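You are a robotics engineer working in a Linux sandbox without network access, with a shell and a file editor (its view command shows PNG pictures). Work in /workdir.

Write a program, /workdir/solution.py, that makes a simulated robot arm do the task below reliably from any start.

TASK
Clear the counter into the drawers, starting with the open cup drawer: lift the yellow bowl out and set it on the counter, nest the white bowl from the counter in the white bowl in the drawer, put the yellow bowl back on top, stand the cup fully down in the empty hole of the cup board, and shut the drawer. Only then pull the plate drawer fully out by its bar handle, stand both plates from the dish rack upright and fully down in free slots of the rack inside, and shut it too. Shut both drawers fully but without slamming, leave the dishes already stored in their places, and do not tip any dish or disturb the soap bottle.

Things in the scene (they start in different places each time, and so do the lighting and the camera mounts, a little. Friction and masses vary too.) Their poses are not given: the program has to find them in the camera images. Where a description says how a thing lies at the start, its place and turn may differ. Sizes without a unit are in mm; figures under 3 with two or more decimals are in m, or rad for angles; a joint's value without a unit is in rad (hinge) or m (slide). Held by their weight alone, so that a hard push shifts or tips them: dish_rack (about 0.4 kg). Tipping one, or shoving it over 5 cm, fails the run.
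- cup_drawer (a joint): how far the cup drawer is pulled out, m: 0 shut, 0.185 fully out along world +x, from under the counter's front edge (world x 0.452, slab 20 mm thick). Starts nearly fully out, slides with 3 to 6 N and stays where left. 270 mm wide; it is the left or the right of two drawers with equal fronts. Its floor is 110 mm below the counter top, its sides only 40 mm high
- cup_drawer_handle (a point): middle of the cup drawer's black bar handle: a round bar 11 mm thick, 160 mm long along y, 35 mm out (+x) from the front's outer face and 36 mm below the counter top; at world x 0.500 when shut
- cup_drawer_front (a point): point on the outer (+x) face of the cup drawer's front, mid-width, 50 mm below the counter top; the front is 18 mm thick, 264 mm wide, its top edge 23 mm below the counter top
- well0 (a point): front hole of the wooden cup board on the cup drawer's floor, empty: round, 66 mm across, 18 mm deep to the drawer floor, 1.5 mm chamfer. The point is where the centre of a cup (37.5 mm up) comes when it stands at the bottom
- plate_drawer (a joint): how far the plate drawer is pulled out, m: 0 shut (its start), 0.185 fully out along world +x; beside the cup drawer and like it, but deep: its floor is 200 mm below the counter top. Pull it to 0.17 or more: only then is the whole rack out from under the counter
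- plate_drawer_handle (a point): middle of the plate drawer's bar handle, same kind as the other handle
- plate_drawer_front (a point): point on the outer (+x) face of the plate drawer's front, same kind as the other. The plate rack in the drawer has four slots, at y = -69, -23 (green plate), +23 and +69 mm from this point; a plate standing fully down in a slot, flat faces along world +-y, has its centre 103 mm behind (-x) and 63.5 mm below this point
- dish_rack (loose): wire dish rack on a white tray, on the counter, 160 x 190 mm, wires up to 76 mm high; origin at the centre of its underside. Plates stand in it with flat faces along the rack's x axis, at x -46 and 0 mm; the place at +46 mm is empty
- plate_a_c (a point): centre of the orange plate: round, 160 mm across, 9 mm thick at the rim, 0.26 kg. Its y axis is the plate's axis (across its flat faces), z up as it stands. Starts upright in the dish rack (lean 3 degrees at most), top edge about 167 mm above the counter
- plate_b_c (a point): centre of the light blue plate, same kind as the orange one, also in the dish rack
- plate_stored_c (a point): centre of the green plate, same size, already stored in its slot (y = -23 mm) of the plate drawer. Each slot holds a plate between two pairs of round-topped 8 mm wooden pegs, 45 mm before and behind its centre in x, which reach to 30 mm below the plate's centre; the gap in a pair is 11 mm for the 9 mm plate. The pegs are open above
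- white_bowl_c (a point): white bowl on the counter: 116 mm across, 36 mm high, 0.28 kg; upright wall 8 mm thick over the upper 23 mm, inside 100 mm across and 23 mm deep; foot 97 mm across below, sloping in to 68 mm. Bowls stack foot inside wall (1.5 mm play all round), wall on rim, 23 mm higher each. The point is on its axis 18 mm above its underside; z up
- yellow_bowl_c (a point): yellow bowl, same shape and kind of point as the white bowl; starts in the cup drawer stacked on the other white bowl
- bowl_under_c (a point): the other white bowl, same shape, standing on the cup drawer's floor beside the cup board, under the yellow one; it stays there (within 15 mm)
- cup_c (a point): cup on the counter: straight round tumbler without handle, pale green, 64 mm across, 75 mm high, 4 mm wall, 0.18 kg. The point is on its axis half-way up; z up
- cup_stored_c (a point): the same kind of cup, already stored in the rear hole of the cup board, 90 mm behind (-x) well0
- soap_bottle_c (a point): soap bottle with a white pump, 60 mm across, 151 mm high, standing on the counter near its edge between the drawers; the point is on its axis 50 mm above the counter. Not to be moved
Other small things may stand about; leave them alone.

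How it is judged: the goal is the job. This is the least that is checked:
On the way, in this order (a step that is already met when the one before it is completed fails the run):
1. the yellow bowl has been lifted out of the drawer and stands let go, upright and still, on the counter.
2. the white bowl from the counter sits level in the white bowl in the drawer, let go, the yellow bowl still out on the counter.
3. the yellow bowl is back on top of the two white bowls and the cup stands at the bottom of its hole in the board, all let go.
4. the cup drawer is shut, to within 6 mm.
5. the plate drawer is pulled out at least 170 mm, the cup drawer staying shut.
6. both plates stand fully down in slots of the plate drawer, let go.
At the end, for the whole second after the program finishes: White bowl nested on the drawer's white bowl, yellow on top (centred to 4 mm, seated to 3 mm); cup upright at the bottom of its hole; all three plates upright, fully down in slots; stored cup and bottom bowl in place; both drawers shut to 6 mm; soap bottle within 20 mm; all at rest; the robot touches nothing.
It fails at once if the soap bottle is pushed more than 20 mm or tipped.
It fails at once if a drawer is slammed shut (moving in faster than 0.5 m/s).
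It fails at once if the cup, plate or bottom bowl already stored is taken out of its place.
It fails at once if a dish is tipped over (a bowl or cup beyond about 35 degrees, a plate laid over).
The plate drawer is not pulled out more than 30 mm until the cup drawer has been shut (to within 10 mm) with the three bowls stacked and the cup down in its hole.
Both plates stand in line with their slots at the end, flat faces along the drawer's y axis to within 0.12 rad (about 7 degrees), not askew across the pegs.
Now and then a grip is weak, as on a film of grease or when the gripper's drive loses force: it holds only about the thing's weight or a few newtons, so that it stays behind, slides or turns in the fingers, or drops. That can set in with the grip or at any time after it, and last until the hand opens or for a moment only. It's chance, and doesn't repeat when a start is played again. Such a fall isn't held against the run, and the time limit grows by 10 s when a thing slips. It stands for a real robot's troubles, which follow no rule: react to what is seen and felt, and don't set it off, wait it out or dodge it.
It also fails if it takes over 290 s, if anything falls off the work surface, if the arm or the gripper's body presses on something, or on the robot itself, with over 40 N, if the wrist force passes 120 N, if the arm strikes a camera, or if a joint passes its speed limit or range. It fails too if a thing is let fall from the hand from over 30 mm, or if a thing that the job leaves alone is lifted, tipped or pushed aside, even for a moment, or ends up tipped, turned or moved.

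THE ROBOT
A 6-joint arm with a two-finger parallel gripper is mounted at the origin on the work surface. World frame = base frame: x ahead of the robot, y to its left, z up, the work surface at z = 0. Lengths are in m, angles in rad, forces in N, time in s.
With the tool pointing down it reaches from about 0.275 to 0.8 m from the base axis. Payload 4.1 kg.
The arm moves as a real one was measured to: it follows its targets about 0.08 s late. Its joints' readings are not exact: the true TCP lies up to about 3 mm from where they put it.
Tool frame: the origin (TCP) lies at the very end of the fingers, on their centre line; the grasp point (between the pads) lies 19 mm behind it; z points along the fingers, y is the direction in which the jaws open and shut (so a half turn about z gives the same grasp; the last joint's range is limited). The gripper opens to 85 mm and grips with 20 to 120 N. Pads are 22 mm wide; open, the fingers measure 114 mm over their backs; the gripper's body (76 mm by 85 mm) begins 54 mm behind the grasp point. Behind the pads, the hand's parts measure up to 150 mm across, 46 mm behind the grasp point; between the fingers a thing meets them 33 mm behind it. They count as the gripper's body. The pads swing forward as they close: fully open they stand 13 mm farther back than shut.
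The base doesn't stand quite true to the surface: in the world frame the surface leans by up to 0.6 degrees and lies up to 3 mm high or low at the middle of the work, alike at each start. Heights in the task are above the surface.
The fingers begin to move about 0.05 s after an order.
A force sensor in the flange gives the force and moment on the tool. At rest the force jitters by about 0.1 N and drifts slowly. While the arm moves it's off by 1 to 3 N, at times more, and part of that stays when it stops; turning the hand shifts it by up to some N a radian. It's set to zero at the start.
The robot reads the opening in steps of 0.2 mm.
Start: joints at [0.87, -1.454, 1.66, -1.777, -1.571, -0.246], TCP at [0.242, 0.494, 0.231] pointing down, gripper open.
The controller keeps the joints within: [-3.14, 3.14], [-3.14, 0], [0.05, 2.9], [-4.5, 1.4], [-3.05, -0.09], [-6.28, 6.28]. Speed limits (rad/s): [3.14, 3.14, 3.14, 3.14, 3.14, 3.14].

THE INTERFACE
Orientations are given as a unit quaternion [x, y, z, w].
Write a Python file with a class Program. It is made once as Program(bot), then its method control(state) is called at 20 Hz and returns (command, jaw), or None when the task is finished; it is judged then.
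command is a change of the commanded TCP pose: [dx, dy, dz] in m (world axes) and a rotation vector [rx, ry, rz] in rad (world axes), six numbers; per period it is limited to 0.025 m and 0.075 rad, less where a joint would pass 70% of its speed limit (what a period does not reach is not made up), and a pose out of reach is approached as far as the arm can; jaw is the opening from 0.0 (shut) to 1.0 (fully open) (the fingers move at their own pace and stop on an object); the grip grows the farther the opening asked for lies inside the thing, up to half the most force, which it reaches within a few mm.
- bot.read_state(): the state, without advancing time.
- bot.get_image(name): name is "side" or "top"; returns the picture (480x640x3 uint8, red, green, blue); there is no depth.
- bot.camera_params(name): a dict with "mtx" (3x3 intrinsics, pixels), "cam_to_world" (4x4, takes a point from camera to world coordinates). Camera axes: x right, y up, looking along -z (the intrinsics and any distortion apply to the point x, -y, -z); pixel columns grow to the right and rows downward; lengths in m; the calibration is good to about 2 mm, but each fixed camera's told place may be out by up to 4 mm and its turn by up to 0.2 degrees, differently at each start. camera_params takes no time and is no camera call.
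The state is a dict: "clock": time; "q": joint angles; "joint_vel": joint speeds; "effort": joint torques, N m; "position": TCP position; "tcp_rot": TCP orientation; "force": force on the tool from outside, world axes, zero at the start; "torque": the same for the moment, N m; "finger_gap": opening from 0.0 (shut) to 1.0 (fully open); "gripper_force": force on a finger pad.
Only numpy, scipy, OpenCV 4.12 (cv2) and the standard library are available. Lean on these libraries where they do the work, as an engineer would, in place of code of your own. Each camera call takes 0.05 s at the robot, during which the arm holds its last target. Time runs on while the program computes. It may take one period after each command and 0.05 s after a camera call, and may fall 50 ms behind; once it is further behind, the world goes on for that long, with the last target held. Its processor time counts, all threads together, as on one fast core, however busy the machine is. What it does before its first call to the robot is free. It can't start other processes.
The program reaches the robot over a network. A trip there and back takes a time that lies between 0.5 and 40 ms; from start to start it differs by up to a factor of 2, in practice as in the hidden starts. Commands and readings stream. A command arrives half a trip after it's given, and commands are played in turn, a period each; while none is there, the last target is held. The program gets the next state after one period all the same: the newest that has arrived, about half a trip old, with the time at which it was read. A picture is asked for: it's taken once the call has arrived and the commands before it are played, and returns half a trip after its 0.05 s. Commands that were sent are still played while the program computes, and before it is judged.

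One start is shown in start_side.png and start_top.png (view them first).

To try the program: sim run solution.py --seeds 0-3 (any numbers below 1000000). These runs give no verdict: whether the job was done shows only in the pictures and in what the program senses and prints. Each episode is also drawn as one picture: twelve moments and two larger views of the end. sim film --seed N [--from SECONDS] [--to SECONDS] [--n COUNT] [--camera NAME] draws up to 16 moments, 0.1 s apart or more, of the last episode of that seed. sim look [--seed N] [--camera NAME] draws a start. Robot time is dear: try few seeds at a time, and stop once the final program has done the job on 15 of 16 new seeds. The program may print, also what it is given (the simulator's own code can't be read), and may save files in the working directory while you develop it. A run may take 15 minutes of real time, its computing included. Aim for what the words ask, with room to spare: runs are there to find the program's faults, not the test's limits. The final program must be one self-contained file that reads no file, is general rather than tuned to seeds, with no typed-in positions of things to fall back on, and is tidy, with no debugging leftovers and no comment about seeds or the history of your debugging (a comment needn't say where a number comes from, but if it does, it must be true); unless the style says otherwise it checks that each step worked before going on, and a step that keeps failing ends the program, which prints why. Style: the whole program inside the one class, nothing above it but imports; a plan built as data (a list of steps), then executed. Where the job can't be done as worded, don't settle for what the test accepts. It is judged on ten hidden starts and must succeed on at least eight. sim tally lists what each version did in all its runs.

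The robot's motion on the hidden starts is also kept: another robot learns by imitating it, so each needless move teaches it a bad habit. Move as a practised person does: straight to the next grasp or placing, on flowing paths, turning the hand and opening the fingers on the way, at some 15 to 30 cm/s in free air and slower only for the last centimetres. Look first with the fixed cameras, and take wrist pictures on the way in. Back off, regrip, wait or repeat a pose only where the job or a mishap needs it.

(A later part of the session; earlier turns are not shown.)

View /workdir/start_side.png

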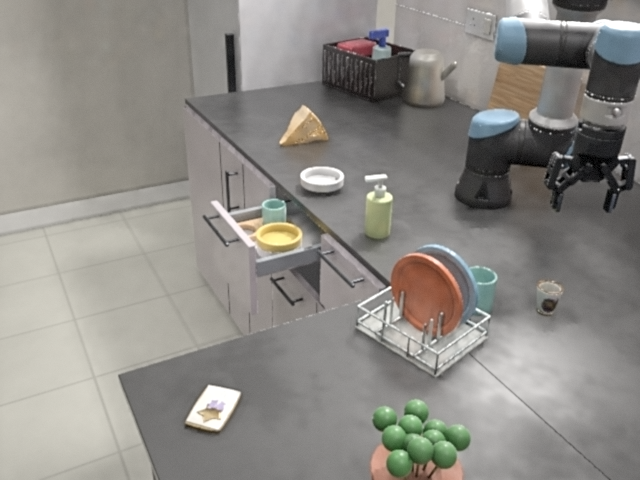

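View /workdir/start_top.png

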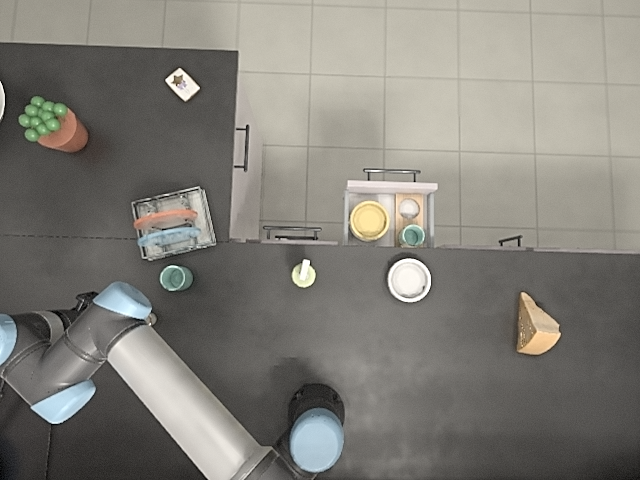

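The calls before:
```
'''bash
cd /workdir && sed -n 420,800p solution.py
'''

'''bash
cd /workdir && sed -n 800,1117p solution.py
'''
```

```text
            high, lead = self.position[2] - level, self.position[2] - self.pose[2]
            touching = force[2] > 4
            heights.append(high if touching else np.inf)
            if touching and (high < 0.002 or not sink) or high < -0.008:
                self.pose = self.shifted(dz=0.7 * lead)
                break
            if len(heights) > 6 and max(heights[-6:]) - high < 0.0004:
                break
            sideways = np.array([-moment[1], moment[0]]) / lever
            size = np.linalg.norm(sideways) + 1e-9
            guided = sink and not (self.held == "cup" and high > sink - 0.003)
            give = sideways / size * np.clip(0.00009 * (size - 0.4), 0, 0.0008 if guided else 0)
            if touching:
                dz = np.clip(0.00002 * (force[2] - 10), -0.0003, 0.0004) + max(lead - 0.0012, 0)
            else:
                ahead = self.pose[2] - level
                if self.held == "cup" and ahead > sink - 0.004:
                    ahead -= sink
                dz = -self.DT * np.clip(4 * ahead, self.TOUCH_SPEED, self.FEEL_SPEED)
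            self.pose = self.shifted(*give, dz)
            yield
        return high

    def slide(self, end, direction):
        """Move a drawer along x until it meets its stop; returns how far short of end that is."""
        free, start = self.wrench(4)[0], self.pose[0]
        while True:
            left = direction * (end - self.position[0])
            resistance = -direction * (self.wrench(1)[0] - free)
            if resistance > (13 if left < 0.006 else 35) or left < -0.012:
                self.pose = self.shifted(dx=0.7 * (self.position[0] - self.pose[0]))
                return left
            ahead = direction * (end - self.pose[0])
            speed = min(0.18, self.FEEL_SPEED + 3 * abs(self.pose[0] - start), max(4 * ahead, self.TOUCH_SPEED))
            self.pose = self.shifted(dx=direction * speed * self.DT)
            yield

    # ------------------------------------------------------------------ after a mishap

    def look_again(self, name):
        """Free the hand, take the arm out of the view and find the thing anew."""
        if self.gap > 0.003 and self.pose[5] == 0:
            yield from self.let_go(min(self.gap + 0.018, self.OPENING))
        views = [np.array([*xy, 0.23, self.pose[3], 0, self.pose[5]]) for xy in self.OUT_OF_VIEW]
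        view = min(views, key=lambda pose: np.linalg.norm(pose[:2] - self.pose[:2]))
        if (yield from self.travel(self.route(view, rise=0.06, drop=0.0))) != "arrived":
            raise self.Failure("the hand's way out is blocked")
        yield from self.wait(0.2)
        self.snap("top", "side")
        if name in self.bars:
            bar = self.bars[name]
            box = (self.BAR_SHUT_X - 0.005, self.BAR_SHUT_X + self.TRAVEL + 0.005, bar[1] - 0.01, bar[1] + 0.01)
            bar[0] = self.sure(f"{name}'s handle", self.find_bar(box), 0.1)[0]
        elif self.KINDS[name] == "plate":
            self.refind_plate(name)
        else:
            self.follow_cup_drawer()
            self.refind_round(name)

    def steps_left(self, step, name):
        """What a step still needs, going by the last look."""
        if name in self.bars:
            end = self.BAR_SHUT_X + (self.TRAVEL if step == "pull" else 0)
            done = abs(self.bars[name][0] - end) < 0.003
        elif name in self.askew:
            return [(step, name)] if step == "set_aside" else [("set_aside", name), ("look_again", name), (step, name)]
        elif step == "set_aside":
            done = self.dishes[name][2] == 0 and self.room_at(name, self.dishes[name][None, :2])[0] > 0
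        elif self.KINDS[name] == "plate":
            _, y, level, yaw = self.dishes[name] - self.dishes["green"]
            off_slot = min(abs(y - slot * self.SLOT_PITCH) for slot in self.FREE_SLOTS)
            done = abs(level) < 0.001 and off_slot < 0.008 and abs(np.sin(yaw)) < 0.07
        else:
            done = abs(self.dishes[name][2] - self.home_of(name)[2]) < 0.001
        return [] if done else [(step, name)]

    def refind_round(self, name):
        """Find a bowl or the cup after a mishap: on the counter, in the drawer, or askew on something else."""
        self.askew.pop(name, None)
        for other in {"yellow", "white", "cup"} - {name}:
            dish = self.dishes[other]
            if dish[2] == 0:
                xy, clearness = self.find_rim(self.KINDS[other], dish[:2], 0.0, 0.03)
                if clearness > 0.33:
                    dish[:2] = xy

        kind = self.KINDS[name]
        twin = self.dishes[{"yellow": "white", "white": "yellow", "cup": "stored cup"}[name]]
        find = self.find_cup if kind == "cup" else partial(self.find_bowl, name)
        xy, clearness = find(0.0, self.COUNTER, twin)
        if clearness > 0.3 and xy[0] < self.EDGE_X - 0.005:
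            others = self.obstacles(but=name)
            radius = self.BOWL_R if kind == "bowl" else self.CUP_R
            beneath = others[(self.distances(xy, others) < radius - 0.004) & (others[:, 5] > 0.001)]
            self.dishes[name] = np.array([*xy, 0, 0])
            if len(beneath):
                self.dishes[name][2] = beneath[:, 5].max() + (0.012 if kind == "bowl" else -self.BOWL_STEP)
                self.askew[name] = self.direction(xy, beneath[0, :2])
            return

        home = self.home_of("white" if name == "yellow" and twin[2] >= 0 else name)
        found = find(home[2], self.DRAWERS, twin if kind == "cup" else None)
        xy = self.sure(f"upright {name}", found, 0.17)
        if np.linalg.norm(xy - home[:2]) < (0.004 if kind == "bowl" else 0.003):
            self.dishes[name] = np.array([*xy, home[2], 0])
            return
        if kind == "bowl":
            level, clear = home[2] + 0.015, 0.025
        elif np.linalg.norm(xy - self.dishes["yellow"][:2]) < self.BOWL_R:
            level, clear = self.dishes["yellow"][2] + self.BOWL_H - self.BOWL_STEP, 0.0
        else:
            level, clear = home[2] + self.WELL_DEPTH / 2, 0.0
        xy, _ = self.find_rim(kind, xy, level, 0.02)
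        self.dishes[name] = np.array([*xy, level + clear, 0])
        self.askew[name] = self.direction(home[:2], xy)

    @staticmethod
    def direction(start, end):
        return (end - start) / (np.linalg.norm(end - start) + 1e-9)

    def refind_plate(self, name):
        """Find a plate after a mishap, standing in the dish rack or in the drawer."""
        green = self.dishes["green"] if "green" in self.dishes else None
        plate, seen = self.find_plate(name, self.RACK_PLATE_Z, self.around(self.rack, 0.1))
        z = self.RACK_PLATE_Z
        if seen < 0.45 and green is not None:
            z = self.SLOT_PLATE_Z
            plate, seen = self.find_plate(name, z, self.around(green + (0, self.SLOT_PITCH / 2, 0, 0), 0.12), ("top",))
        self.dishes[name] = self.standing(self.sure(f"upright {name} plate", (plate, seen), 0.4), z)

    # ------------------------------------------------------------------ the scene

    def sure(self, what, found, least):
        value, clearness = found
        if clearness < least:
            raise self.Failure(f"the {what} cannot be found")
        return value

    def survey(self):
        """Find everything, before the arm moves."""
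        self.snap("top", "side")
        self.align_top_camera()
        lower = self.CUP_FLOOR + self.BOWL_STEP
        stack = self.sure("yellow bowl", self.find_bowl("yellow", lower, self.DRAWERS), 0.2)
        white = self.sure("white bowl", self.find_bowl("white", 0.0, self.COUNTER), 0.3)
        cup = self.sure("cup", self.find_cup(0.0, self.COUNTER), 0.2)
        stored, self.stored_clearness = self.find_cup(self.CUP_FLOOR, self.DRAWERS)
        self.sure("stored cup", (stored, self.stored_clearness), 0.15)
        well = self.sure("empty hole", self.find_well(stored + (self.WELL_PITCH, 0)), 0.02)
        self.stored_to_well = np.mean([well - stored, (self.WELL_PITCH, 0)], 0)
        self.soap = self.sure("soap bottle", self.find_soap(self.COUNTER), 0.1)
        self.dishes = {
            "yellow": np.array([*stack, lower, 0]),
            "under": np.array([*stack, self.CUP_FLOOR, 0]),
            "white": np.array([*white, 0, 0]),
            "cup": np.array([*cup, 0, 0]),
            "stored cup": np.array([*stored, self.CUP_FLOOR, 0]),
        }

        middle, out = (stack[1] + stored[1]) / 2, self.BAR_SHUT_X + self.TRAVEL
        found = self.find_bar((out - 0.04, out + 0.008, middle - 0.03, middle + 0.03))
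        bar = self.sure("cup drawer's handle", found, 0.1)
        found = max((self.find_bar((self.BAR_SHUT_X - 0.005, self.BAR_SHUT_X + 0.005, y - 0.03, y + 0.03))
                     for y in bar[1] + (self.DRAWER_WIDTH + 0.01) * np.array([-1, 1]) if y < self.DRAWERS[3]),
                    key=lambda result: result[1])
        other = self.sure("plate drawer's handle", found, 0.1)
        self.bars = {"cup drawer": bar, "plate drawer": np.array([self.BAR_SHUT_X, other[1]])}

        self.align_side_camera([(self.cup_shape(cup, 0), "cup"), (self.bowl_shape(stack, lower), "yellow"),
                                (self.cylinder(self.soap, self.SOAP_R, 0, self.SOAP_BODY), "soap"),
                                (self.bowl_shape(white, 0), "white")])
        for name in self.PLATES:
            plate = self.sure(f"{name} plate", self.find_plate(name, self.RACK_PLATE_Z, self.RACK_SIDE), 0.15)
            self.dishes[name] = self.standing(plate, self.RACK_PLATE_Z)
        self.rack = max((self.dishes[name] for name in self.PLATES), key=lambda plate: plate[0]).copy()
        self.clutter = self.find_clutter()

    def glance(self, gripped):
        """With a dish just gripped, take a top picture: check what was put away and see where this one goes."""
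        self.snap("top")
        if self.KINDS[gripped] == "plate":
            self.follow_plate_drawer()
        elif gripped in self.askew:
            return
        elif self.pose[0] < self.EDGE_X:
            self.follow_cup_drawer()
            self.check_stack(gripped)
        elif self.KINDS[gripped] == "bowl":
            self.align_with_hand(gripped)

    def follow_cup_drawer(self):
        """The drawer may have crept: find its stored cup again and take the rest along."""
        stored = self.dishes["stored cup"]
        xy, clearness = self.find_rim("cup", stored[:2], stored[2], 0.02)
        if clearness > 0.8 * self.stored_clearness:
            creep = xy[0] - stored[0]
            for place in [self.bars["cup drawer"]] + [dish for dish in self.dishes.values() if dish[2] < 0]:
                place[0] += creep

    def check_stack(self, gripped):
        """Find the top bowl of the stack again, and check that it sits centred on the one below."""
        name = {"white": "under", "yellow": "white", "cup": "yellow"}[gripped]
        bowl = self.dishes[name]
        if bowl[2] >= 0:
            return
        xy, clearness = self.find_rim("bowl", bowl[:2], bowl[2], 0.015)
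        if clearness > 0.3:
            error = xy[1] - bowl[1]
            bowl[:2] = xy
            if name in self.BELOW:
                if np.linalg.norm(xy - self.dishes[self.BELOW[name]][:2]) > 0.007:
                    raise self.Mishap(name, "it sits off centre")
                self.correct_cameras(error)

    def follow_plate_drawer(self):
        """Check that the drawer is out, and place its slots from its front."""
        bar = self.bars["plate drawer"]
        if "green" not in self.dishes:
            xy, contrast = self.find_bar((self.BAR_SHUT_X, bar[0] + 0.01, bar[1] - 0.02, bar[1] + 0.02))
            if contrast < 0.1 or xy[0] < self.BAR_SHUT_X + self.TRAVEL - 0.01:
                raise self.Mishap("plate drawer", "it is not seen fully out")
            bar[1] = self.find_middle(xy)
            self.dishes["green"] = np.array([bar[0] - self.BAR_OUT - self.SLOT_BEHIND, bar[1] - self.SLOT_PITCH / 2,
                                             self.SLOT_PLATE_Z - self.PLATE_R, 0])

    def standing(self, plate, z):
        """A fitted plate as (x, y, level, yaw): xy lies under the gripped edge, and yaw along the plate."""
        x, y, axis, lean = plate
        top = 0.8 * self.PLATE_R * np.sin(lean)
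        return np.array([x + top * np.cos(axis), y + top * np.sin(axis), z - self.PLATE_R, axis - np.pi / 2])

    # ------------------------------------------------------------------ motion
    # A pose is (x, y, z, yaw, tilt, gap): yaw 0 has the jaws along y; tilt leans the wrist towards +x.

    @staticmethod
    def orientation(yaw, tilt):
        yaw, tilt = np.broadcast_arrays(yaw, tilt)
        return Rotation.from_euler("xzy", np.stack([np.full(yaw.shape, np.pi), yaw, tilt], -1))

    @staticmethod
    def jaw_axis(yaw):
        return np.array([-np.sin(yaw), np.cos(yaw)])

    def nearest_yaw(self, yaw, near=None):
        """The half turn of yaw that lies closest to near (by default the hand's)."""
        near = self.pose[3] if near is None else near
        return near + (yaw - near + np.pi / 2) % np.pi - np.pi / 2

    def on_counter(self, point):
        return self.lean.inv().apply(np.asarray(point, float) - (0, 0, self.COUNTER_HEIGHT))

    @property
    def position(self):
        return self.on_counter(self.state["position"])

    @property
    def gap(self):
        return self.state["finger_gap"] * self.OPENING

    def wrench(self, count):
        """Mean force and moment over the last readings."""
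        return np.mean(self.wrenches[-count:], 0)

    def shifted(self, dx=0.0, dy=0.0, dz=0.0, gap=None):
        pose = self.pose + (dx, dy, dz, 0, 0, 0)
        pose[5] = pose[5] if gap is None else gap
        return pose

    def wait(self, seconds):
        for _ in range(round(seconds / self.DT)):
            yield

    def trajectory(self, waypoints, slow_end, end_speed):
        """Poses, one per period, along the waypoints with their corners rounded."""
        def resample(path):
            steps = np.diff(path, axis=0) * self.METRIC
            run = np.append(0, np.cumsum(np.linalg.norm(steps, axis=1) + 1e-9))
            s, ds = np.linspace(0, run[-1], max(8, round(run[-1] / 0.002)), retstep=True)
            return np.column_stack([np.interp(s, run, column) for column in path.T]), s, ds

        path, s, ds = resample(np.vstack([self.pose, *waypoints]))
        if s[-1] < 0.0005:
            return path[-1:]
        sigma = min(0.022 / ds, len(s) / 5)
        pad = int(4 * sigma) + 1
        padded = np.pad(path, ((pad, pad), (0, 0)), "reflect", reflect_type="odd")
        path, s, ds = resample(gaussian_filter1d(padded, sigma, axis=0)[pad:-pad])

        bend = np.linalg.norm(np.gradient(np.gradient(path[:, :3], ds, axis=0), ds, axis=0), axis=1)
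        v2 = np.minimum(self.SPEED ** 2, 1.3 * self.ACCELERATION / (bend + 1e-6))
        v2 = np.minimum(v2, np.interp(s[-1] - s, (slow_end / 2, slow_end + 1e-6, slow_end + 0.05),
                                      (max(end_speed, 0.06) ** 2, self.NEAR_SPEED ** 2, self.SPEED ** 2))) \
            if slow_end else v2
        v2[[0, -1]] = 0, end_speed ** 2
        ramp = 2 * self.ACCELERATION * s
        v2 = np.minimum.accumulate(v2 - ramp) + ramp
        v = np.sqrt(np.abs(np.minimum.accumulate((v2 + ramp)[::-1])[::-1] - ramp))
        clock = np.append(0, np.cumsum(2 * ds / (v[1:] + v[:-1])))
        ticks = np.linspace(0, clock[-1], int(np.ceil(clock[-1] / self.DT)) + 1)[1:]
        return np.column_stack([np.interp(ticks, clock, column) for column in path.T])

    def follow(self, waypoints):
        for self.pose in self.trajectory(waypoints, 0.0, 0.0):
            yield

    def travel(self, waypoints, slow_end=0.0, end_speed=0.0, stop=None):
        """Move through free air; ends "arrived", "stopped" by stop(), or "bumped" and drawn back a little."""
        past = [self.pose]
        for pose in self.trajectory(waypoints, slow_end, end_speed):
            self.check_hold()
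            if stop and stop():
                return "stopped"
            if len(past) > 8 and np.linalg.norm(self.wrenches[-1][:3] - self.wrenches[-4][:3]) > self.BUMP:
                for self.pose in past[-3:-8:-2]:
                    yield
                yield from self.wait(0.35)
                return "bumped"
            self.pose = pose
            past.append(pose)
            yield
        return "arrived"

    def reach(self, name, waypoints, slow_end, end_speed=0.0):
        if (yield from self.travel(waypoints, slow_end, end_speed)) != "arrived":
            raise self.Mishap(name, "the hand met something on the way to it")

    # ------------------------------------------------------------------ keeping clear

    def obstacles(self, but=None, and_not=()):
        """Everything to keep clear of, as upright capsules (ax, ay, bx, by, radius, top)."""
        def capsule(centre, yaw, half, radius, top):
            along = half * np.array([np.cos(yaw), np.sin(yaw)])
            return (*(centre[:2] - along), *(centre[:2] + along), radius, top)

        left = max(bar[1] for bar in self.bars.values()) + self.DRAWER_WIDTH / 2 + 0.03
        found = [capsule(np.array([self.EDGE_X - 1, 0]), np.pi / 2, 2, 1, 0.0),
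                 capsule(np.array([0, left + 1]), 0, 2, 1, 0.0),
                 capsule(self.soap, 0, 0, self.SOAP_R, 0.11),
                 capsule(self.soap, 0, 0, self.SOAP_R + 0.012, self.SOAP_H)]
        for bar in self.bars.values():
            front = bar - (self.BAR_OUT + self.FRONT_T / 2, 0)
            found.append(capsule(front, np.pi / 2, self.DRAWER_WIDTH / 2, self.FRONT_T / 2, self.FRONT_TOP))
            found.append(capsule(bar, np.pi / 2, 0.08, self.BAR_RADIUS, self.BAR_Z + self.BAR_RADIUS))
        for offset in (-0.06, -0.02, 0.02, 0.06):
            found.append(capsule(self.rack[:2] + offset * self.jaw_axis(self.rack[3]), self.rack[3], 0.082, 0.022, 0.076))
        for name, dish in self.dishes.items():
            kind = self.KINDS[name]
            top = dish[2] + self.GRIPS[kind]["height"]
            if name in (but, self.held, *and_not) or dish[2] < 0 and self.bars[self.drawer_of(name)][0] < self.BAR_SHUT_X + 0.02:
                continue
            if kind == "plate":
                found += [capsule(dish, dish[3], half, self.PLATE_T / 2, top - down)
                          for half, down in ((0.045, 0.0), (0.065, 0.014), (0.078, 0.034))]
            else:
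                found.append(capsule(dish, 0, 0, self.BOWL_R if kind == "bowl" else self.CUP_R, top))
        return np.array(found + [(x, y, x, y, 0.01, top) for x, y, top in self.clutter])

    def drawer_of(self, name):
        return "plate drawer" if self.KINDS[name] == "plate" else "cup drawer"

    @staticmethod
    def distances(xy, obstacles):
        """Distance in plan from each point to each obstacle."""
        ax, ay, bx, by, radius, _ = obstacles.T
        dx, dy = xy[..., :1] - ax, xy[..., 1:2] - ay
        along = np.clip((dx * (bx - ax) + dy * (by - ay)) / ((bx - ax) ** 2 + (by - ay) ** 2 + 1e-12), 0, 1)
        return np.hypot(dx - along * (bx - ax), dy - along * (by - ay)) - radius

    def hand_discs(self, poses, load):
        """The hand and its load as level discs: their centres relative to the TCP, and their radii."""
        half = poses[:, 5].max() / 2 if load is None else self.GRIPS[self.KINDS[load]]["thickness"] / 2
        discs = [(0, 0, 0.07, 0.048)]
        for side in (-1, 1):
            discs += [(0, side * (half + 0.004), 0.0, 0.012), (0, side * (half + 0.012), 0.035, 0.02),
                      (0, side * 0.05, 0.065, 0.025)]
        if load:
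            kind = self.KINDS[load]
            bottom = self.GRIPS[kind]["depth"] - self.GRIPS[kind]["height"]
            if kind == "plate":
                discs += [(side * along, 0, bottom + up, 0.006) for side in (-1, 1)
                          for along, up in ((0.012, 0.0), (0.036, 0.004), (0.058, 0.016), (0.074, 0.036))]
```

```text
                          for along, up in ((0.012, 0.0), (0.036, 0.004), (0.058, 0.016), (0.074, 0.036))]
            else:
                discs.append((0, self.BOWL_WALL_R, bottom, self.BOWL_R) if kind == "bowl" else (0, 0, bottom, self.CUP_R))
        discs = np.array(discs)
        turns = self.orientation(poses[:, 3], poses[:, 4]).as_matrix()
        return np.einsum("nij,kj->nki", turns, discs[:, :3] * (1, -1, -1)), discs[:, 3]

    def room(self, poses, obstacles):
        """Sideways room that the empty hand has at each pose."""
        offsets, radii = self.hand_discs(poses, None)
        centres = poses[:, None, :3] + offsets
        apart = self.distances(centres, obstacles) - radii[:, None]
        return np.where(centres[..., 2:] < obstacles[:, 5] + 0.005, apart, 1.0).min((1, 2))

    def route(self, goal, rise, drop, first=None):
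        """Waypoints of the shortest clear arc to goal that leaves upwards by rise and comes down by drop."""
        start = self.pose if first is None else first
        line = goal - start
        length = np.linalg.norm(line[:2])
        normal = np.array([-line[1], line[0]]) / (length + 1e-9)
        obstacles = self.obstacles()
        s = np.linspace(0, 1, max(5, round(length / 0.015)))
        obstacles = obstacles[self.distances(start[:2] + s[:, None] * line[:2], obstacles).min(0) < 0.25]
        bows = [(0.0, 1.0)] + [(width, skew) for width in (0.04, -0.04, 0.08, -0.08, 0.12, -0.12)
                               for skew in (0.6, 1.0, 1.6) if abs(width) < 0.4 * length]
        turn_starts = (0.0, 0.3, 0.5) if self.held and abs(line[3]) > 0.5 else (0.0,)
        best = (np.inf, None)
        for (width, skew), turn_start in product(bows, turn_starts):
            poses = start + s[:, None] * line
            poses[:, 3] = np.interp(s, (turn_start, 1), (start[3], goal[3]))
            poses[:, :2] += width * np.sin(np.pi * s ** skew)[:, None] * normal
            offsets, radii = self.hand_discs(poses, self.held)
            apart = self.distances(poses[:, None, :2] + offsets[..., :2], obstacles) - radii[:, None]
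            ends = apart[[0, -1]]
            margin = np.where(ends > 0, np.minimum(0.8 * ends, self.SIDE_MARGIN), self.SIDE_MARGIN).min(0)
            need = np.where(apart < margin, obstacles[:, 5] + self.TOP_MARGIN - offsets[..., 2:], -0.1).max((1, 2))
            need[[0, -1]] = np.maximum(need[[0, -1]], (start[2] + rise, goal[2] + drop))
            corners = ConvexHull(np.column_stack([np.append(s, (0, 1)), np.append(need, (-1, -1))])).vertices
            corners = np.sort(corners[corners < len(s)])
            poses[:, 2] = np.interp(s, s[corners], need[corners])
            way = np.linalg.norm(np.diff(np.vstack([start, poses, goal]), axis=0) * self.METRIC, axis=1).sum()
            cost = way + 10 * max(0.29 - np.linalg.norm(poses[:, :2], axis=1).min(), 0)
            if cost < best[0]:
                best = (cost, poses)
        return [start, *best[1], goal]

    # ------------------------------------------------------------------ cameras

    def snap(self, *names):
        """Take white-balanced pictures."""
        for name in names:
            image = self.bot.get_image(name).astype(np.float32)
            sample = image[::8, ::8].reshape(-1, 3) + 1.0
            self.images[name] = image / np.median(sample / sample.mean(1, keepdims=True), 0).astype(np.float32)

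    def project(self, cam, points):
        matrix, pose = self.cams[cam]
        h = ((np.asarray(points) - pose[:3, 3]) @ pose[:3, :3] * (1, -1, -1)) @ matrix.T
        return h[..., :2] / h[..., 2:]

    def channel(self, cam, colour):
        return self.images[cam] @ np.float32(self.COLOURS[colour][2])

    def mask(self, cam, colour):
        (low, high), saturation, _ = self.COLOURS[colour]
        hsv = cv2.cvtColor(cv2.convertScaleAbs(self.images[cam]), cv2.COLOR_RGB2HSV)
        return cv2.inRange(hsv, (low, saturation, 50), (high, 255, 255)).astype(np.float32) / 255

    def plan_view(self, image, z, box, step):
        """Resample a top picture on the level z over box (x0, x1, y0, y1); also returns each cell's xy."""
        xy = np.stack(np.meshgrid(np.arange(box[0], box[1], step), np.arange(box[2], box[3], step),
                                  indexing="ij"), -1)
        uv = self.project("top", np.dstack([xy, np.full(xy.shape[:2], z)]))
        return cv2.remap(image, uv.astype(np.float32), None, cv2.INTER_LINEAR), xy

    @staticmethod
    def sample(image, uv):
        return map_coordinates(image, [uv[..., 1], uv[..., 0]], order=1, mode="nearest")

    @staticmethod
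    def steepest_fall(profiles, offsets):
        """Where each profile falls most steeply, and by how much per unit of offset."""
        step = offsets[1] - offsets[0]
        fall = cv2.GaussianBlur(-np.gradient(profiles, step, axis=1), (9, 1), 1.5)
        k = fall.argmax(1)
        inside = (k > 0) & (k < len(offsets) - 1)
        k = np.clip(k, 1, len(offsets) - 2)
        a, b, c = (fall[np.arange(len(k)), k + i] for i in (-1, 0, 1))
        shift = np.clip(0.5 * (a - c) / np.minimum(a - 2 * b + c, -1e-6), -1, 1)
        return offsets[k] + shift * step, b * inside

    # ------------------------------------------------------------------ shapes and fitting

    @staticmethod
    def cylinder(xy, radius, *levels):
        turn = np.linspace(0, 2 * np.pi, 60, endpoint=False)
        ring = np.column_stack([xy[0] + radius * np.cos(turn), xy[1] + radius * np.sin(turn)])
        return np.vstack([np.column_stack([ring, np.full(len(ring), z)]) for z in levels])

    def bowl_shape(self, xy, base):
        rim = base + self.BOWL_H
        return self.cylinder(xy, self.BOWL_R, rim - self.BOWL_STEP, rim)

    def cup_shape(self, xy, base):
        return self.cylinder(xy, self.CUP_R, base, base + self.CUP_H)

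    def plate_shape(self, centre, yaw, lean):
        """Rim of a standing plate whose axis points along yaw."""
        disc = self.cylinder((0, 0), self.PLATE_R, -self.PLATE_T / 2, self.PLATE_T / 2)[:, ::-1]
        return Rotation.from_euler("yz", (lean, yaw)).apply(disc) + centre

    def outline(self, cam, channel, points, reach, keep=None):
        """Find the edge near a convex shape's outline: the normals, and how far along them the edge lies."""
        uv = self.project(cam, points)
        hull = cv2.convexHull(uv.astype(np.float32), returnPoints=False)[:, 0]
        start, side = uv[hull], uv[np.roll(hull, -1)] - uv[hull]
        length = np.linalg.norm(side, axis=1) + 1e-9
        run = np.cumsum(length)
        along = np.arange(0.5, run[-1], 1.5)
        k = np.searchsorted(run, along)
        spots = start[k] + side[k] * (1 - (run[k] - along) / length[k])[:, None]
        normals = side[k][:, ::-1] * (1, -1) / length[k, None]
        if keep is not None:
            kept = keep(points[hull[k]])
            spots, normals = spots[kept], normals[kept]
        offsets = np.arange(-reach, reach + 0.01, 0.33)
        found, fall = self.steepest_fall(
            self.sample(channel, spots[:, None] + normals[:, None] * offsets[:, None]), offsets)
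        clear = fall > max(2.5, 0.25 * np.percentile(fall, 75))
        return normals[clear], ((spots * normals).sum(1) + found)[clear], len(spots)

    def fit(self, shape, guess, spread, colour, cams=("top",), keep=None, reaches=(4, 2.5, 2)):
        """Fit shape(parameters) to its outline; returns them and the share of the outline that agrees."""
        guess, spread = np.asarray(guess, float), np.asarray(spread, float)
        channels = {cam: self.channel(cam, colour) for cam in cams}
        x = np.zeros(len(guess) + 1)
        for reach in reaches:
            points = shape(guess + x[:-1] * spread)
            edges = {cam: self.outline(cam, channels[cam], points, reach, keep) for cam in cams}

            def misfit(x):
                points = shape(guess + x[:-1] * spread)
                blur = 0.1 * x[-1]
                return np.concatenate([(self.project(cam, points) @ normals.T).max(0) + blur - where
                                       for cam, (normals, where, _) in edges.items()] + [0.3 * x])

            loss = "cauchy" if reach == reaches[-1] else "soft_l1"
            x = least_squares(misfit, x, loss=loss, f_scale=0.6, max_nfev=25, ftol=1e-3).x
        agreeing = (np.abs(misfit(x)[:-len(x)]) < 0.8).sum()
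        return guess + x[:-1] * spread, agreeing / sum(count for _, _, count in edges.values())

    # ------------------------------------------------------------------ finding things

    @staticmethod
    def around(xy, reach):
        return xy[0] - reach, xy[0] + reach, xy[1] - reach, xy[1] + reach

    @staticmethod
    def best_cell(score, xy, z, avoid):
        """The middle of the best-scoring cells, leaving out those about a dish (x, y, level, ...) to avoid."""
        if avoid is not None and (avoid[2] < 0) == (z < 0):
            score = np.where(np.linalg.norm(xy - avoid[:2], axis=-1) < 0.045, score.min(), score)
        peak = xy.reshape(-1, 2)[score.argmax()]
        return xy[(score >= 0.97 * score.max()) & (np.linalg.norm(xy - peak, axis=-1) < 0.02)].mean(0)

    def blob(self, colour, radius, z, box, avoid=None):
        """Centre of the disc on level z that is fullest of the colour."""
        step = 0.003
        view, xy = self.plan_view(self.mask("top", colour), z, np.add(box, radius * np.array([-1, 1, -1, 1])), step)
        half = round(radius / step)
        disc = cv2.getStructuringElement(cv2.MORPH_ELLIPSE, (2 * half + 1,) * 2)
        score = np.maximum(cv2.filter2D(view, -1, disc / disc.sum()), 0)
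        return self.best_cell(score[half:-half, half:-half], xy[half:-half, half:-half], z, avoid)

    def ring_scores(self, edges, z, box, step, softness, colour="white"):
        """For each centre in box, how well circular edges (radius, +1 if lighter inside) on level z fit."""
        half = round(max(radius for radius, _ in edges) / step) + 3
        wide = np.add(box, half * step * np.array([-1, 1, -1, 1]))
        view, xy = self.plan_view(self.channel("top", colour), z, wide, step)
        slopes = np.gradient(cv2.GaussianBlur(view, (0, 0), 0.8), step / 0.003)
        size = np.hypot(*slopes) + softness
        grid = np.mgrid[-half:half + 1, -half:half + 1].astype(np.float32)
        r = np.hypot(*grid) + 1e-6
        band = sum(sign * np.exp(-0.5 * (r - radius / step) ** 2) for radius, sign in edges)
        band /= np.abs(band).sum()
        score = -sum(cv2.filter2D(slope / size, -1, band * axis / r) for slope, axis in zip(slopes, grid))
        return score[half:-half, half:-half], xy[half:-half, half:-half]

    def find_ring(self, edges, z, xy, reach, colour="white"):
        score, cells = self.ring_scores(edges, z, self.around(xy, reach), 0.001, 25, colour)
        weight = np.maximum(score - 0.9 * score.max(), 0) + 1e-12
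        return (cells * weight[..., None]).sum((0, 1)) / weight.sum(), score.max()

    def find_rim(self, kind, xy, level, reach=0.008):
        """Centre of the light rim of a bowl or cup that stands on level near xy, and how clearly it shows."""
        outer, width = (self.BOWL_R, 0.008) if kind == "bowl" else (self.CUP_R + 0.0007, 0.0054)
        return self.find_ring(((outer, 1), (outer - width, -1)), level + self.GRIPS[kind]["height"], xy, reach)

    def find_well(self, xy):
        """Centre of the empty hole in the cup board near xy."""
        return self.find_ring(((self.WELL_R, -1),), self.CUP_FLOOR + self.WELL_DEPTH / 2, xy, 0.008, "wood")

    def find_bowl(self, colour, base, box, avoid=None):
        """Centre of a bowl standing on level base, and how clearly its rim shows."""
        z = base + self.BOWL_H - self.BOWL_STEP / 2
        if colour == "white":
            guess = self.best_cell(*self.ring_scores(((self.BOWL_R, 1),), z, box, 0.003, 5), z, avoid)
        else:
            guess = self.blob(colour, self.BOWL_R, z, box)
        return self.find_rim("bowl", guess, base, 0.012)

    def find_cup(self, base, box, avoid=None):
        guess = self.blob("cup", self.CUP_R, base + self.CUP_H / 2, box, avoid)
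        return self.find_rim("cup", guess, base, 0.015)

    def find_soap(self, box):
        guess = self.blob("soap", self.SOAP_R, self.SOAP_BODY / 2, box)
        return self.fit(lambda p: self.cylinder(p, self.SOAP_R, 0, self.SOAP_BODY), guess, (0.01, 0.01), "soap")

    def find_bar(self, box):
        """Middle of the dark bar handle within box, and its contrast."""
        step, half = 0.001, 0.080
        wide = (box[0] - 0.012, box[1] + 0.012, box[2] - half - 0.012, box[3] + half + 0.012)
        view, xy = self.plan_view(np.log(self.channel("top", "white") + 20), self.BAR_Z, wide, step)
        line = np.clip(np.roll(view, -10, 0) - cv2.blur(view, (1, 9)), 0, 0.6)
        kernel = np.concatenate([-np.ones(10), np.ones(round(2 * half / step) + 1), -np.ones(10)])
        score = cv2.filter2D(line, -1, kernel[None] / len(kernel), borderType=cv2.BORDER_CONSTANT)
        i, j = np.unravel_index(score[12:-12, 92:-92].argmax(), (len(score) - 24, score.shape[1] - 184))
        i, j = i + 12, j + 92
        offsets = np.arange(-7, 8)
        across = view[:, j - 50:j + 51].mean(1)
        along = view[i - 2:i + 3].mean(0)
        ends, _ = self.steepest_fall(-np.array([across[i + 4 + offsets], across[i - 4 - offsets]]), offsets)
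        tips, _ = self.steepest_fall(-np.array([along[j + 80 + offsets], along[j - 80 - offsets]]), offsets)
        return xy[i, j] + 0.5 * step * np.array([ends[0] - ends[1], tips[0] - tips[1]]), score[i, j]

    def find_middle(self, bar):
        """The y about which an open drawer's front and handle are most nearly symmetric."""
        step, half = 0.0005, self.DRAWER_WIDTH / 2 + 0.03
        light = np.log(self.channel("top", "white") + 20)
        middles = []
        for back, z in ((self.BAR_OUT + self.FRONT_T / 2, self.FRONT_TOP), (self.BAR_OUT / 2, self.BAR_Z), (0, self.BAR_Z)):
            x = bar[0] - back
            view, xy = self.plan_view(light, z, (x - 0.003, x + 0.003, bar[1] - half, bar[1] + half), step)
            slope = gaussian_filter1d(view.mean(0), 3, order=1)
            match = -np.convolve(slope, slope)
            shifts = np.arange(-40, 41)
            middles.append(xy[0, 0, 1] + step * (len(slope) - 1 + shifts[match[len(slope) - 1 + shifts].argmax()]) / 2)
        return np.median(middles)

    def find_plate(self, colour, z, box, cams=("top", "side")):
        """Centre, yaw and lean of a plate standing with its centre near level z, and the share seen."""
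        strength = {cam: cv2.blur(self.channel(cam, colour) * self.mask(cam, colour), (3, 3)) for cam in cams}
        view, xy = self.plan_view(strength["top"], z + self.PLATE_R, box, 0.004)
        cells = xy.reshape(-1, 2)[np.argsort(-view.ravel())[:500]]
        turn, yaws = np.linspace(-1.7, 1.7, 13), np.linspace(-np.pi / 2, np.pi / 2, 32, endpoint=False)
        arcs = (self.PLATE_R - 0.003) * np.stack(np.broadcast_arrays(
            -np.outer(np.sin(yaws), np.sin(turn)), np.outer(np.cos(yaws), np.sin(turn)), np.cos(turn)), -1)
        points = np.column_stack([cells, np.full(len(cells), z)])[:, None, None] + arcs
        score = sum(np.sqrt(np.abs(self.sample(strength[cam], self.project(cam, points)))).mean(2) for cam in cams)
        i, j = np.unravel_index(score.argmax(), score.shape)
        return self.fit(lambda p: self.plate_shape((p[0], p[1], z), p[2], p[3]), (*cells[i], yaws[j], 0.0),
                        (0.01, 0.01, 0.1, 0.005), colour, cams,
                        keep=lambda points: points[:, 2] > z - 0.035, reaches=(5, 3, 2))

    def find_clutter(self):
        """Unlisted things on the counter, as (x, y, height): where both cameras see something on it."""
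        levels = np.arange(0.015, 0.13, 0.015)
        cells = np.mgrid[0.15:0.44:0.012, -0.68:0.62:0.012].reshape(2, -1).T
        points = np.column_stack([cells, np.zeros(len(cells))])[:, None] + np.outer(levels, (0, 0, 1))
        filled = True
        for cam, image in self.images.items():
            picture = cv2.convertScaleAbs(image)
            change = picture.astype(np.float32) - cv2.medianBlur(picture, 91)
            odd = (change.max(2) > 35) | (np.ptp(change, axis=2) > 20)
            filled = filled & (self.sample(odd.astype(np.float32), self.project(cam, points)) > 0.5)
        height = np.cumprod(filled, 1).sum(1) * levels[0]
        known = self.obstacles()
        new = (height > 0.02) & (self.distances(cells, known[known[:, 5] > 0.001]).min(1) > 0.03)
        return np.column_stack([cells, height + levels[0]])[new]

    # ------------------------------------------------------------------ calibration

    def align_top_camera(self):
        """Shift and turn the top camera so that it sees the counter's front edge where it is."""
        step = 0.0005
        view, xy = self.plan_view(self.channel("top", "white"), 0.0,
                                  (self.EDGE_X - 0.012, self.EDGE_X + 0.012, -0.7, 0.22), step)
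        found, rise = self.steepest_fall(-view.T[::10].copy(), xy[:, 0, 0])
        clear = rise > 0.5 * np.median(rise)
        y, off = xy[0, ::10, 1][clear], found[clear] - self.EDGE_X
        shift, slope = least_squares(lambda p: p[0] + p[1] * y - off, (np.median(off), 0.0),
                                     loss="cauchy", f_scale=0.0005).x
        pose = self.cams["top"][1]
        pose[:3, :3] = Rotation.from_euler("z", slope).as_matrix() @ pose[:3, :3]
        pose[0, 3] -= shift + slope * pose[1, 3]

    def align_side_camera(self, landmarks):
        """Shift the side camera so that it agrees with the top camera on (points, colour) landmarks."""
        pose = self.cams["side"][1]
        across = pose[:3, :2].T
        fits = [self.fit(lambda p: points + p @ across, (0, 0), (0.01, 0.01), colour, ("side",), reaches=(7, 3, 2))
                for points, colour in landmarks]
        shifts, seen = zip(*fits)
        pose[:3, 3] -= np.average(shifts, 0, np.array(seen) ** 4 + 1e-9) @ across

    def align_with_hand(self, name):
        """A gripped bowl is centred on the jaws, which shows how far the top camera is out along y."""
        centre = self.position[:2] + self.BOWL_WALL_R * self.jaw_axis(self.pose[3])
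        xy, clearness = self.find_rim("bowl", centre, self.dishes[name][2], 0.012)
        if clearness > 0.1 and abs(self.pose[3]) < 0.3:
            self.correct_cameras((xy - centre) @ self.jaw_axis(self.pose[3]))

    def correct_cameras(self, error):
        """Shift the cameras, and all they saw, back along y by error."""
        cameras = [pose[:3, 3] for _, pose in self.cams.values()]
        for place in (*cameras, *self.dishes.values(), *self.bars.values(), self.soap, self.rack, *self.clutter):
            place[1] -= error
```

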